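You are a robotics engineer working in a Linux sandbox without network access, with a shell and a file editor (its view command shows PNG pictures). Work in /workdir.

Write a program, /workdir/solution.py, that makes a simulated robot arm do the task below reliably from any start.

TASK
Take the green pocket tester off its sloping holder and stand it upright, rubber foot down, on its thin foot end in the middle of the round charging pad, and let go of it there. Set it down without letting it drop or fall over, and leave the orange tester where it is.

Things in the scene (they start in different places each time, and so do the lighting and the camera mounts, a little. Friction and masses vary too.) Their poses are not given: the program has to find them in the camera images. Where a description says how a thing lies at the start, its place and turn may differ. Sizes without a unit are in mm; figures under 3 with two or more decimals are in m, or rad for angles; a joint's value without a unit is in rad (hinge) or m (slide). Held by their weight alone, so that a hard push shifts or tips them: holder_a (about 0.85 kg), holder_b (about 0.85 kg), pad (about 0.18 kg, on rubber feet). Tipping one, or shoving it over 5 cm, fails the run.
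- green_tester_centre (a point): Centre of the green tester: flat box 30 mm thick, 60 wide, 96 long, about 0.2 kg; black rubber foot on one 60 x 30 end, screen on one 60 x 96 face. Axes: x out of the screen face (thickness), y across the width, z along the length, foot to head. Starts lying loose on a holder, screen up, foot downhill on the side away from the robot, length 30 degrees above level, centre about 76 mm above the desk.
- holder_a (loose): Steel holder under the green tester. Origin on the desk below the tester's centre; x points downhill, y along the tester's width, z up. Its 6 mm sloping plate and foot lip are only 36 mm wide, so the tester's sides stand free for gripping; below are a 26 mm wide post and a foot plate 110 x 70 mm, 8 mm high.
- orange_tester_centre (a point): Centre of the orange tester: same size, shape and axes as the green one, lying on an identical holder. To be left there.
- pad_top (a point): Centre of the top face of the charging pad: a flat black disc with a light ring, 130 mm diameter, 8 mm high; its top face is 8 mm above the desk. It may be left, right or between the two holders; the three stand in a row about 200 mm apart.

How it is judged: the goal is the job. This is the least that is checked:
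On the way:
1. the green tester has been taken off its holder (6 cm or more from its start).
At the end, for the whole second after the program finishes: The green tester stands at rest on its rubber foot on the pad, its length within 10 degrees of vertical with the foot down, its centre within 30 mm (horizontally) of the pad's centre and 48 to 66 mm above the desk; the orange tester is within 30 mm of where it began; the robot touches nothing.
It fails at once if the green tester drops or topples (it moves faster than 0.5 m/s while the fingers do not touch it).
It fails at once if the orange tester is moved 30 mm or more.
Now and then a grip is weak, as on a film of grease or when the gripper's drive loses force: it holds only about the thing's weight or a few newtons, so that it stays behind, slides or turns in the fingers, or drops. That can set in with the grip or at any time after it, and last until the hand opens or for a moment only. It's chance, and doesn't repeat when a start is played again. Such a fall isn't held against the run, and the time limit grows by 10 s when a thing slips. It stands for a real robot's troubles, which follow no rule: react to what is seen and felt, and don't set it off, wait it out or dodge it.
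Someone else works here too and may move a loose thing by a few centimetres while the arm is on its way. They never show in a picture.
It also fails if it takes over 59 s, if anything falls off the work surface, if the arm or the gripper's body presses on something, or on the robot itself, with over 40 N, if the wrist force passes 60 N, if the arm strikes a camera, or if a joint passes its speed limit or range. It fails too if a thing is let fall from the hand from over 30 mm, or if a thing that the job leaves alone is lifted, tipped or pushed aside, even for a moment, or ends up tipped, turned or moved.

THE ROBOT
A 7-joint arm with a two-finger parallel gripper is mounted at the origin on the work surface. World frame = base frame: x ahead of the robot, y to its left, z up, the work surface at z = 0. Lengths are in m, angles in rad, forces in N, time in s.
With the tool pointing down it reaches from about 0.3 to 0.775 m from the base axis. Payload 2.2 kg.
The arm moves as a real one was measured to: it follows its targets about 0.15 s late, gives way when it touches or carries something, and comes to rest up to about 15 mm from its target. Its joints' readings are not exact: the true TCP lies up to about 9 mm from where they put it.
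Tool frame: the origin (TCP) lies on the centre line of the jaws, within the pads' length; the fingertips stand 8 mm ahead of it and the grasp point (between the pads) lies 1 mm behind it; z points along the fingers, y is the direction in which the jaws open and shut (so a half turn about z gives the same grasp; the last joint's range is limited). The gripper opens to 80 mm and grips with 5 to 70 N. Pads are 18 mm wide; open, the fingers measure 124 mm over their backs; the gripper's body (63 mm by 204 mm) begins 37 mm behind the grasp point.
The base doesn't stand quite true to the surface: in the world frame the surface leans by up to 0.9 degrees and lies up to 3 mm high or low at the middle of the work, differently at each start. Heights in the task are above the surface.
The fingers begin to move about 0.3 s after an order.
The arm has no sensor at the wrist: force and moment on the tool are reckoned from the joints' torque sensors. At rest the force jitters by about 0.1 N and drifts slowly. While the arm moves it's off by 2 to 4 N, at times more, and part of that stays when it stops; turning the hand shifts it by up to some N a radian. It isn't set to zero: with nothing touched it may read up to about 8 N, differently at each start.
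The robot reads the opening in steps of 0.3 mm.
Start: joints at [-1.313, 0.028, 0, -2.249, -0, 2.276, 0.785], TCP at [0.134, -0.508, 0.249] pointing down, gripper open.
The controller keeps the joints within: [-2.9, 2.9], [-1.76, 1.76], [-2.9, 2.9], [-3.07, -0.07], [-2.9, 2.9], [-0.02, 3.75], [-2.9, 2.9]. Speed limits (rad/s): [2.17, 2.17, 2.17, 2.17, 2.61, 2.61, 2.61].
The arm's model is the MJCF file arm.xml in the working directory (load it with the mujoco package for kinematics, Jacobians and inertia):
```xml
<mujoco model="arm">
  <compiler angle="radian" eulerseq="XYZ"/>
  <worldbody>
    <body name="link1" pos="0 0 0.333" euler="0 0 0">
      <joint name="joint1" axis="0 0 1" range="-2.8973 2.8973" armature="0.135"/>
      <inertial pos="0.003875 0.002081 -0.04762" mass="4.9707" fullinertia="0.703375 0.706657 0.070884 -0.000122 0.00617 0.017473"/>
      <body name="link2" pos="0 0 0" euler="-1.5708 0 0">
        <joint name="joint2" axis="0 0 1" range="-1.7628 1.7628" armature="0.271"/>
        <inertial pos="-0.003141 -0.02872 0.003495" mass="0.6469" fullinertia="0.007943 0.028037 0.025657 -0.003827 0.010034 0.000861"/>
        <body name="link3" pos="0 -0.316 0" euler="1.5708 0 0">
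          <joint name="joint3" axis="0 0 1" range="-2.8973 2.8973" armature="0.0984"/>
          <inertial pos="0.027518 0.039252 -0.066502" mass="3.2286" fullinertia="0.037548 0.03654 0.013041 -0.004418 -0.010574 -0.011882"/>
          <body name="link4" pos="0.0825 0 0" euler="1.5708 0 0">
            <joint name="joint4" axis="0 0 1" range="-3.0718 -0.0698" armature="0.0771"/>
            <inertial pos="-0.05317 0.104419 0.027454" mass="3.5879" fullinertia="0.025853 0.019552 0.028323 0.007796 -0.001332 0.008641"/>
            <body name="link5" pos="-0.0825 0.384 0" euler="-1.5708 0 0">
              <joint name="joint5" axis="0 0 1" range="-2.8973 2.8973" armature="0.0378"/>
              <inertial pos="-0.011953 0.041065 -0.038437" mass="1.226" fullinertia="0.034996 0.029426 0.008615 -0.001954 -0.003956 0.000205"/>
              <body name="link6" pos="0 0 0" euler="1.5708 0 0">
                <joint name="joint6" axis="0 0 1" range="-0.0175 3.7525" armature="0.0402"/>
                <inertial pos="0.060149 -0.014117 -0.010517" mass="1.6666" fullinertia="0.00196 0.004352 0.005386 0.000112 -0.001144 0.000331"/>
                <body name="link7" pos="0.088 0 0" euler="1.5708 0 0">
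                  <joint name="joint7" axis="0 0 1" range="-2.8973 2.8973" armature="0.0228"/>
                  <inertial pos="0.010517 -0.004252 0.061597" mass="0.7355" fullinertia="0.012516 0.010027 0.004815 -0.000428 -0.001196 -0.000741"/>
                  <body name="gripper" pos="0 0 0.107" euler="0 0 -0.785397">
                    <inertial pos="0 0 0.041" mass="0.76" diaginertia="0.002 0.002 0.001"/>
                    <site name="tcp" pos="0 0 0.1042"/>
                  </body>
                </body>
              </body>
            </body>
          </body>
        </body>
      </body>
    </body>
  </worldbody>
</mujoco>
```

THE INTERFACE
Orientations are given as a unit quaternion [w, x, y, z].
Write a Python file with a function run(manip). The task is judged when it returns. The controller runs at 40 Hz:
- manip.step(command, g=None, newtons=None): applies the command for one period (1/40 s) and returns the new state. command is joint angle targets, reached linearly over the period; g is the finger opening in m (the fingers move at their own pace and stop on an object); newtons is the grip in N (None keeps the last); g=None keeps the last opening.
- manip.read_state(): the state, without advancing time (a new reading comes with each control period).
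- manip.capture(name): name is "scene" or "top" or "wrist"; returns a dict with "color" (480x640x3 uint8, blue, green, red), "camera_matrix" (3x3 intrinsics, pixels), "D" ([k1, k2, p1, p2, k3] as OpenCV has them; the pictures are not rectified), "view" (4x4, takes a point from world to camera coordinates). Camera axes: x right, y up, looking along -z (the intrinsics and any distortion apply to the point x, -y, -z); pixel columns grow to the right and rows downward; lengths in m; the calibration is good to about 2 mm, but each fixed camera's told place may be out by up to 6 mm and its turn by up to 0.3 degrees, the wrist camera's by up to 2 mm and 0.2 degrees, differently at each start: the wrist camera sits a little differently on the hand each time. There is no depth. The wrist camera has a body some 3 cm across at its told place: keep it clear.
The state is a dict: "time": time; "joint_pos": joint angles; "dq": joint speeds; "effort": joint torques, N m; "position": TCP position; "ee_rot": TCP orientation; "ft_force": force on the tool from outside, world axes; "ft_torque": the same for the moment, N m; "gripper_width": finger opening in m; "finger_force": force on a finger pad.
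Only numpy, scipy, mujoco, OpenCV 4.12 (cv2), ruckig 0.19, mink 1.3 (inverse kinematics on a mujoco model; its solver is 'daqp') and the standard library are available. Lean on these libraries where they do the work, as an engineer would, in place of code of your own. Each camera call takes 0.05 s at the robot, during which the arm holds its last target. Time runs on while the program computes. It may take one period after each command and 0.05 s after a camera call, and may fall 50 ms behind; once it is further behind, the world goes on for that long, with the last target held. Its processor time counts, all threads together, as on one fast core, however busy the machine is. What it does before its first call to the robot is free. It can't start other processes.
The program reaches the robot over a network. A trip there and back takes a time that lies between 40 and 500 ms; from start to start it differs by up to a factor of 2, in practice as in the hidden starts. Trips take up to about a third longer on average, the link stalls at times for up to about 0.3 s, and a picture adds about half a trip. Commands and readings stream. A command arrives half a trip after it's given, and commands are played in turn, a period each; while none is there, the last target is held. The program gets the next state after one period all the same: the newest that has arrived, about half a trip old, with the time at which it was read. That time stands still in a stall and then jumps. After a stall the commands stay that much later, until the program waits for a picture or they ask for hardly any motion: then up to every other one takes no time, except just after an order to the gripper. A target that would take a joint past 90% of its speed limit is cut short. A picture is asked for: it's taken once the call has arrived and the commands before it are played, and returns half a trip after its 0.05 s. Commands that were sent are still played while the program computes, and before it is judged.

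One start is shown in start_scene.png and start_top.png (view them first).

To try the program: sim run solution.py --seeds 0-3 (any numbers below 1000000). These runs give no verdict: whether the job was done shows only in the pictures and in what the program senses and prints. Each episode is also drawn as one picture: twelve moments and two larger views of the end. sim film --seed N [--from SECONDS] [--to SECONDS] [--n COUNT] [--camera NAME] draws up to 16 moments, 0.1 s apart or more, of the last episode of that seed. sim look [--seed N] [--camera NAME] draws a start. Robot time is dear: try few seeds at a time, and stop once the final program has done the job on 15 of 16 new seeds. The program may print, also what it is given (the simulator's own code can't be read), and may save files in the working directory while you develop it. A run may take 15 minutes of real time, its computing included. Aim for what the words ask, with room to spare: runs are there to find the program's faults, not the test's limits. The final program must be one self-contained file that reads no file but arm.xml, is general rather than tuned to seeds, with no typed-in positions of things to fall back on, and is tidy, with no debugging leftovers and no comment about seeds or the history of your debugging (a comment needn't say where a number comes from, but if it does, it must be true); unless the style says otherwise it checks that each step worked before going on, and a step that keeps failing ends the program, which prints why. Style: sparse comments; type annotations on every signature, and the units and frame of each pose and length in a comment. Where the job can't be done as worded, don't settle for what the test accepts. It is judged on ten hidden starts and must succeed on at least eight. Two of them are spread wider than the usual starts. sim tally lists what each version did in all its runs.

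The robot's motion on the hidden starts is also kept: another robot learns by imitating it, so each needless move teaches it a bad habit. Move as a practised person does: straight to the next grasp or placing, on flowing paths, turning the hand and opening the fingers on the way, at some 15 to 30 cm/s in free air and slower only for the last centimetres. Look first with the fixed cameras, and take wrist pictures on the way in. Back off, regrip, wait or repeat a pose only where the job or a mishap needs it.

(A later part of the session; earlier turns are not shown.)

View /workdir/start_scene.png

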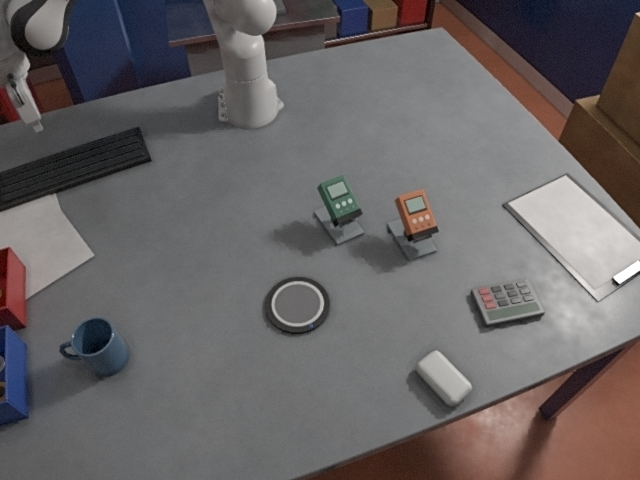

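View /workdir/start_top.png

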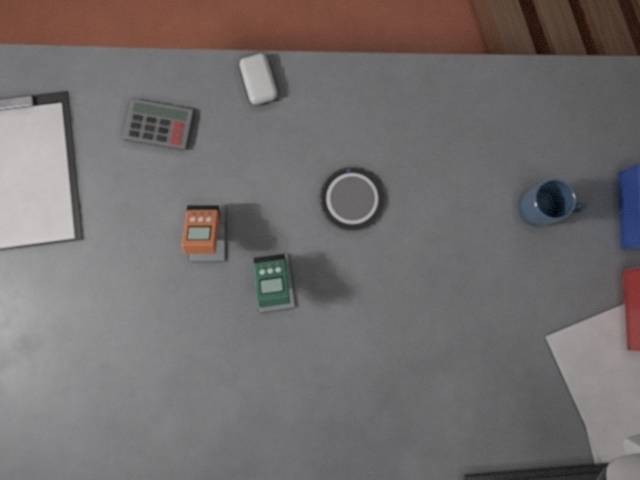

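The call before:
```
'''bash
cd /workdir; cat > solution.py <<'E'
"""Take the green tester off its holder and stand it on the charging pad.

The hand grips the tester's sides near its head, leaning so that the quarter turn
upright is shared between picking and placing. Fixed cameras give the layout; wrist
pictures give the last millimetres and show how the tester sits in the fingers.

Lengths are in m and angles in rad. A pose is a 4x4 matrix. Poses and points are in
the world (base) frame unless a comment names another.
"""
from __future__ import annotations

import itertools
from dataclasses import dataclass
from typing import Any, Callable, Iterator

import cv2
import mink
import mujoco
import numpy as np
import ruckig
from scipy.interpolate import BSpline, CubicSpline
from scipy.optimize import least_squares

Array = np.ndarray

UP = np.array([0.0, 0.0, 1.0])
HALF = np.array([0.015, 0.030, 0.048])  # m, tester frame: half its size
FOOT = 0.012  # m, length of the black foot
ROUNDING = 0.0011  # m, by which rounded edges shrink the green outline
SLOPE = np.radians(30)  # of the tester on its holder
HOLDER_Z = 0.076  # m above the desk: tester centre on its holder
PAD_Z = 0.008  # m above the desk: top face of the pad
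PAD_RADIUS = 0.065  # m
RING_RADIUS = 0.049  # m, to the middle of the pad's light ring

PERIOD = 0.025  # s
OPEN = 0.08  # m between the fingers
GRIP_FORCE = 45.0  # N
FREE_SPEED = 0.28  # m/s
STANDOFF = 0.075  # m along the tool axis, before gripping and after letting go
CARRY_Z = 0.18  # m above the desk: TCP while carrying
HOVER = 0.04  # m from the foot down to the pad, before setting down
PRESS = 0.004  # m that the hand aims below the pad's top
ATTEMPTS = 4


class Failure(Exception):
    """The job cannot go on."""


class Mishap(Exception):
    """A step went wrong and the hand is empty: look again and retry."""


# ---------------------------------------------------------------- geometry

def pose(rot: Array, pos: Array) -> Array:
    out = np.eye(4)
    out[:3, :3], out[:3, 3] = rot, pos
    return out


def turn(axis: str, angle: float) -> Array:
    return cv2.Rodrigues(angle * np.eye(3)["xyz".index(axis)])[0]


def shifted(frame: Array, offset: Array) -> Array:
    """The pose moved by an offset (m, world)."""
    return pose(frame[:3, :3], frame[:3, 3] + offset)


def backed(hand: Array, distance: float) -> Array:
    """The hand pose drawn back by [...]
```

```text
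[0.58 0.61 0.56] [ 0.21 -0.19  0.06] lean 35 cpu 0.09 0.05 0.04 T 3.7 v 0.28 a 0.8 dq 0.57 ddq 1.8 | T 2.2 v 0.22 a 1.0 dq 1.15 ddq 8.3 cl 0.017 z 0.17 
       [ 0.19  0.48  0.2  -2.3   0.39  3.2   0.22] [ 0.11  0.7  -0.   -1.55 -0.    1.64  0.79]
[0.47 0.64 0.56] [ 0.19  0.04 -0.21] lean 55 cpu 0.24 0.04 0.11 T 3.5 v 0.28 a 0.8 dq 0.69 ddq 1.4 | T 2.7 v 0.25 a 1.0 dq 0.91 ddq 4.5 cl 0.014 z 0.17 
       [ 0.43  0.27 -0.02 -2.47 -0.15  2.81  1.58] [-0.08  0.84 -0.07 -1.44 -0.61  1.54  0.17]
[0.58 0.52 0.68] [-0.21  0.19  0.02] lean 45 cpu 0.47 0.03 0.15 T 2.8 v 0.25 a 0.8 dq 0.76 ddq 1.8 | T 2.3 v 0.23 a 1.0 dq 0.91 ddq 6.2 cl 0.015 z 0.17 
       [-0.47  0.5   0.08 -2.09  0.42  2.7  -0.57] [ 0.3   0.89 -0.11 -1.31 -0.62  1.77 -0.08]
[0.61 0.56 0.5 ] [-0.23  0.17 -0.04] lean 55 cpu 0.09 0.02 0.04 T 2.6 v 0.27 a 0.8 dq 0.51 ddq 1.6 | T 2.1 v 0.22 a 1.2 dq 1.12 ddq 9.0 cl 0.017 z 0.17 
       [-0.38  0.56  0.01 -1.96  0.05  2.61  0.39] [-0.09  0.79 -0.   -1.49 -0.    1.32  0.79]
[0.51 0.52 0.65] [ 0.   -0.19  0.2 ] lean 45 cpu 0.36 0.03 0.13 T 3.0 v 0.28 a 0.8 dq 0.65 ddq 1.5 | T 2.4 v 0.22 a 0.8 dq 1.07 ddq 10.9 cl 0.015 z 0.17 
       [ 0.07  0.27 -0.12 -2.55 -0.53  3.06  1.6 ] [ 0.03  0.9   0.11 -1.3   0.62  1.76  1.65]
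[0.65 0.44 0.51] [-0.05 -0.21  0.19] lean 55 cpu 0.17 0.04 0.08 T 3.1 v 0.28 a 0.8 dq 0.59 ddq 1.6 | T 2.2 v 0.24 a 1.2 dq 1.07 ddq 7.2 cl 0.018 z 0.17 
       [-0.06  0.56 -0.01 -1.96 -0.05  2.6   1.18] [ 0.21  0.85  0.02 -1.39  0.31  1.33  1.11]
[0.47 0.44 0.57] [ 0.21 -0.23 -0.04] lean 55 cpu 0.26 0.04 0.12 T 3.6 v 0.28 a 0.8 dq 0.69 ddq 1.4 | T 2.4 v 0.22 a 1.0 dq 1.07 ddq 6.1 cl 0.015 z 0.17 
       [ 0.45  0.29 -0.02 -2.43 -0.14  2.79  1.6 ] [-0.28  0.87  0.05 -1.37  0.46  1.4   1.27]
[0.58 0.66 0.53] [ 0.14 -0.01 -0.25] lean 35 cpu 0.23 0.03 0.07 T 3.5 v 0.28 a 0.8 dq 0.60 ddq 1.5 | T 2.7 v 0.24 a 1.0 dq 0.95 ddq 7.5 cl 0.008 z 0.17 
       [ 0.04  0.46  0.28 -2.28  0.82  3.15 -0.32] [-0.43  0.78 -0.   -1.41 -0.    1.58  0.79]
[0.62 0.55 0.56] [ 0.2   0.03 -0.18] lean 55 cpu 0.22 0.04 0.17 T 3.8 v 0.28 a 0.8 dq 0.60 ddq 1.7 | T 3.0 v 0.26 a 0.9 dq 0.85 ddq 4.6 cl 0.017 z 0.22 
       [ 0.32  0.56  0.   -1.97  0.    2.61  0.76] [-0.58  0.8   0.06 -1.5   0.61  1.56  1.38]
[0.61 0.66 0.67] [ 0.18 -0.23 -0.01] lean 45 cpu 0.57 0.03 0.12 T 3.7 v 0.28 a 0.8 dq 0.66 ddq 1.5 | T 2.2 v 0.23 a 1.0 dq 0.97 ddq 6.5 cl 0.015 z 0.17 
       [ 0.4   0.52 -0.08 -2.05 -0.39  2.7   2.04] [-0.28  0.86  0.11 -1.36  0.63  1.78  1.64]
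[0.65 0.63 0.54] [ 0.28  0.07 -0.17] lean 35 cpu 0.20 0.04 0.05 T 4.0 v 0.28 a 0.8 dq 0.68 ddq 1.8 | T 2.9 v 0.27 a 1.1 dq 0.89 ddq 4.8 cl 0.012 z 0.17 
       [ 0.58  0.67 -0.16 -1.84 -0.58  2.76  2.09] [-0.31  0.72 -0.   -1.51 -0.    1.62  0.79]
[0.66 0.43 0.61] [ 0.02  0.18 -0.2 ] lean 35 cpu 0.11 0.03 0.07 T 3.3 v 0.28 a 0.8 dq 0.53 ddq 1.6 | T 2.2 v 0.22 a 1.0 dq 1.11 ddq 7.6 cl 0.017 z 0.17 
       [-0.05  0.56  0.09 -2.15  0.16  3.13  0.51] [-0.17  0.86 -0.05 -1.29 -0.33  1.65  0.22]
[0.66 0.44 0.64] [ 0.21 -0.03 -0.18] lean 35 cpu 0.52 0.06 0.16 T 3.9 v 0.28 a 0.8 dq 0.68 ddq 1.8 | T 2.6 v 0.26 a 1.1 dq 0.73 ddq 5.9 cl 0.015 z 0.17 
       [ 0.5   0.65 -0.15 -1.86 -0.62  2.7   2.23] [-0.47  0.85  0.07 -1.32  0.43  1.76  1.53]
[0.65 0.48 0.45] [-0.2  -0.02  0.16] lean 35 cpu 0.05 0.04 0.07 T 2.7 v 0.28 a 0.8 dq 0.52 ddq 1.4 | T 2.6 v 0.27 a 1.2 dq 0.92 ddq 6.7 cl 0.018 z 0.17 
       [-0.32  0.59  0.03 -2.08  0.05  3.11  0.69] [ 0.34  0.47 -0.   -1.95 -0.    1.81  0.79]
[0.53 0.63 0.58] [ 0.18 -0.2  -0.02] lean 55 cpu 0.21 0.03 0.09 T 3.6 v 0.28 a 0.8 dq 0.61 ddq 1.3 | T 2.1 v 0.22 a 1.1 dq 1.09 ddq 6.9 cl 0.017 z 0.17 
       [ 0.32  0.37  0.01 -2.31  0.05  2.76  0.52] [ 0.24  0.8  -0.06 -1.51 -0.61  1.56  0.19]
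[0.53 0.66 0.43] [-0.03 -0.23  0.19] lean 55 cpu 0.11 0.03 0.05 T 3.0 v 0.27 a 0.8 dq 0.56 ddq 1.4 | T 2.2 v 0.23 a 1.2 dq 1.13 ddq 6.5 cl 0.016 z 0.17 
       [-0.09  0.31  0.01 -2.41  0.1   2.8   0.23] [ 0.41  0.69 -0.   -1.67 -0.    1.4   0.79]
[0.59 0.49 0.6 ] [-0.02  0.13 -0.25] lean 55 cpu 0.36 0.03 0.14 T 3.1 v 0.27 a 0.8 dq 0.53 ddq 1.3 | T 2.1 v 0.23 a 1.1 dq 1.04 ddq 5.8 cl 0.017 z 0.17 
       [-0.07  0.44  0.02 -2.18  0.09  2.69  0.11] [-0.08  0.89 -0.11 -1.37 -0.73  1.67 -0.  ]
[0.55 0.67 0.62] [ 0.21 -0.23 -0.01] lean 55 cpu 0.35 0.03 0.15 T 3.7 v 0.28 a 0.8 dq 0.65 ddq 1.3 | T 2.3 v 0.22 a 1.1 dq 1.00 ddq 6.7 cl 0.015 z 0.17 
       [ 0.41  0.44 -0.02 -2.18 -0.1   2.69  1.5 ] [-0.3   0.92  0.08 -1.29  0.6   1.49  1.45]
[0.68 0.5  0.47] [ 0.21 -0.19 -0.01] lean 35 cpu 0.05 0.04 0.05 T 3.8 v 0.28 a 0.8 dq 0.55 ddq 1.7 | T 2.2 v 0.25 a 1.2 dq 1.01 ddq 7.8 cl 0.019 z 0.17 
       [ 0.21  0.65  0.09 -1.96  0.18  3.03  0.43] [ 0.06  0.41  0.   -2.06 -0.25  1.89  0.51]
[0.64 0.48 0.46] [ 0.03 -0.15  0.25] lean 35 cpu 0.05 0.04 0.05 T 3.3 v 0.28 a 0.8 dq 0.51 ddq 1.8 | T 2.3 v 0.24 a 1.2 dq 1.08 ddq 8.5 cl 0.017 z 0.17 
       [-0.06  0.53  0.14 -2.2   0.26  3.16  0.36] [ 0.5   0.57 -0.   -1.77 -0.    1.73  0.79]
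[0.57 0.47 0.56] [-0.01  0.2  -0.17] lean 35 cpu 0.09 0.04 0.05 T 3.0 v 0.28 a 0.9 dq 0.65 ddq 4.3 | T 2.3 v 0.21 a 1.0 dq 1.17 ddq 7.0 cl 0.016 z 0.17 
       [-0.12  0.4   0.13 -2.46  0.2   3.3   0.54] [-0.3   0.75 -0.   -1.45 -0.    1.6   0.79]
[0.67 0.57 0.5 ] [ 0.26 -0.17 -0.  ] lean 55 cpu 0.12 0.04 0.05 T 4.0 v 0.28 a 0.8 dq 0.74 ddq 2.5 | T 2.4 v 0.24 a 1.2 dq 0.92 ddq 7.4 cl 0.017 z 0.17 
       [ 0.4   0.76 -0.02 -1.6  -0.07  2.42  1.61] [ 0.14  0.73 -0.01 -1.61 -0.31  1.42  0.5 ]
[0.44 0.55 0.61] [ 0.23 -0.15  0.05] lean 55 cpu 0.31 0.03 0.15 T 3.6 v 0.28 a 0.8 dq 0.71 ddq 1.5 | T 2.8 v 0.22 a 0.8 dq 0.93 ddq 6.2 cl 0.014 z 0.17 
       [ 0.52  0.26 -0.02 -2.49 -0.19  2.79  1.85] [ 0.36  0.9  -0.08 -1.33 -0.6   1.5   0.13]
[0.65 0.54 0.66] [ 0.16  0.   -0.24] lean 35 cpu 0.44 0.05 0.20 T 3.6 v 0.28 a 0.8 dq 0.57 ddq 1.6 | T 2.5 v 0.26 a 1.1 dq 0.88 ddq 5.1 cl 0.016 z 0.17 
       [ 0.2   0.56  0.06 -2.13  0.1   3.13  0.6 ] [-0.13  0.87 -0.1  -1.3  -0.5   1.87 -0.16]
[0.55 0.46 0.6 ] [ 0.19 -0.21  0.04] lean 55 cpu 0.30 0.04 0.14 T 3.6 v 0.28 a 0.8 dq 0.65 ddq 1.4 | T 2.2 v 0.22 a 0.9 dq 1.04 ddq 6.5 cl 0.016 z 0.17 
       [ 0.37  0.42 -0.02 -2.22 -0.1   2.71  1.44] [-0.21  0.84  0.06 -1.44  0.61  1.54  1.4 ]
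[0.57 0.47 0.63] [-0.24  0.16 -0.02] lean 25 cpu 0.40 0.05 0.07 T 2.8 v 0.27 a 0.8 dq 1.17 ddq 11.2 | T 2.3 v 0.22 a 1.0 dq 1.13 ddq 9.0 cl 0.015 z 0.17 
       [-1.04  0.61  0.51 -2.32 -0.37  3.38  0.49] [-0.04  0.77 -0.   -1.4  -0.    1.74  0.79]
[0.63 0.58 0.59] [ 0.18  0.03 -0.18] lean 55 cpu 0.18 0.04 0.19 T 3.8 v 0.28 a 0.8 dq 0.59 ddq 1.7 | T 3.0 v 0.26 a 0.9 dq 0.83 ddq 5.8 cl 0.017 z 0.22 
       [ 0.26  0.58  0.01 -1.94  0.03  2.6   0.53] [-0.58  0.91  0.08 -1.31  0.6   1.5   1.44]
[0.62 0.55 0.53] [ 0.07 -0.16  0.24] lean 55 cpu 0.24 0.03 0.11 T 3.4 v 0.28 a 0.8 dq 0.56 ddq 1.5 | T 2.2 v 0.22 a 1.1 dq 1.06 ddq 7.3 cl 0.017 z 0.17 
       [ 0.09  0.51  0.01 -2.05  0.05  2.64  0.38] [ 0.64  0.9  -0.05 -1.32 -0.46  1.38  0.29]
[0.63 0.48 0.51] [-0.01  0.2  -0.2 ] lean 35 cpu 0.05 0.04 0.04 T 3.1 v 0.28 a 0.8 dq 0.63 ddq 1.5 | T 2.2 v 0.22 a 1.1 dq 1.14 ddq 8.3 cl 0.017 z 0.17 
       [ 0.08  0.49 -0.11 -2.27 -0.18  3.2   1.06] [-0.37  0.66 -0.   -1.62 -0.    1.67  0.79]
[0.46 0.6  0.63] [ 0.23 -0.19  0.05] lean 55 cpu 0.35 0.03 0.16 T 3.7 v 0.28 a 0.8 dq 0.66 ddq 1.4 | T 2.3 v 0.22 a 1.1 dq 1.02 ddq 5.3 cl 0.016 z 0.17 
       [ 0.46  0.27  0.   -2.48  0.03  2.84  0.64] [ 0.39  0.83 -0.1  -1.47 -0.75  1.69  0.04]
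```

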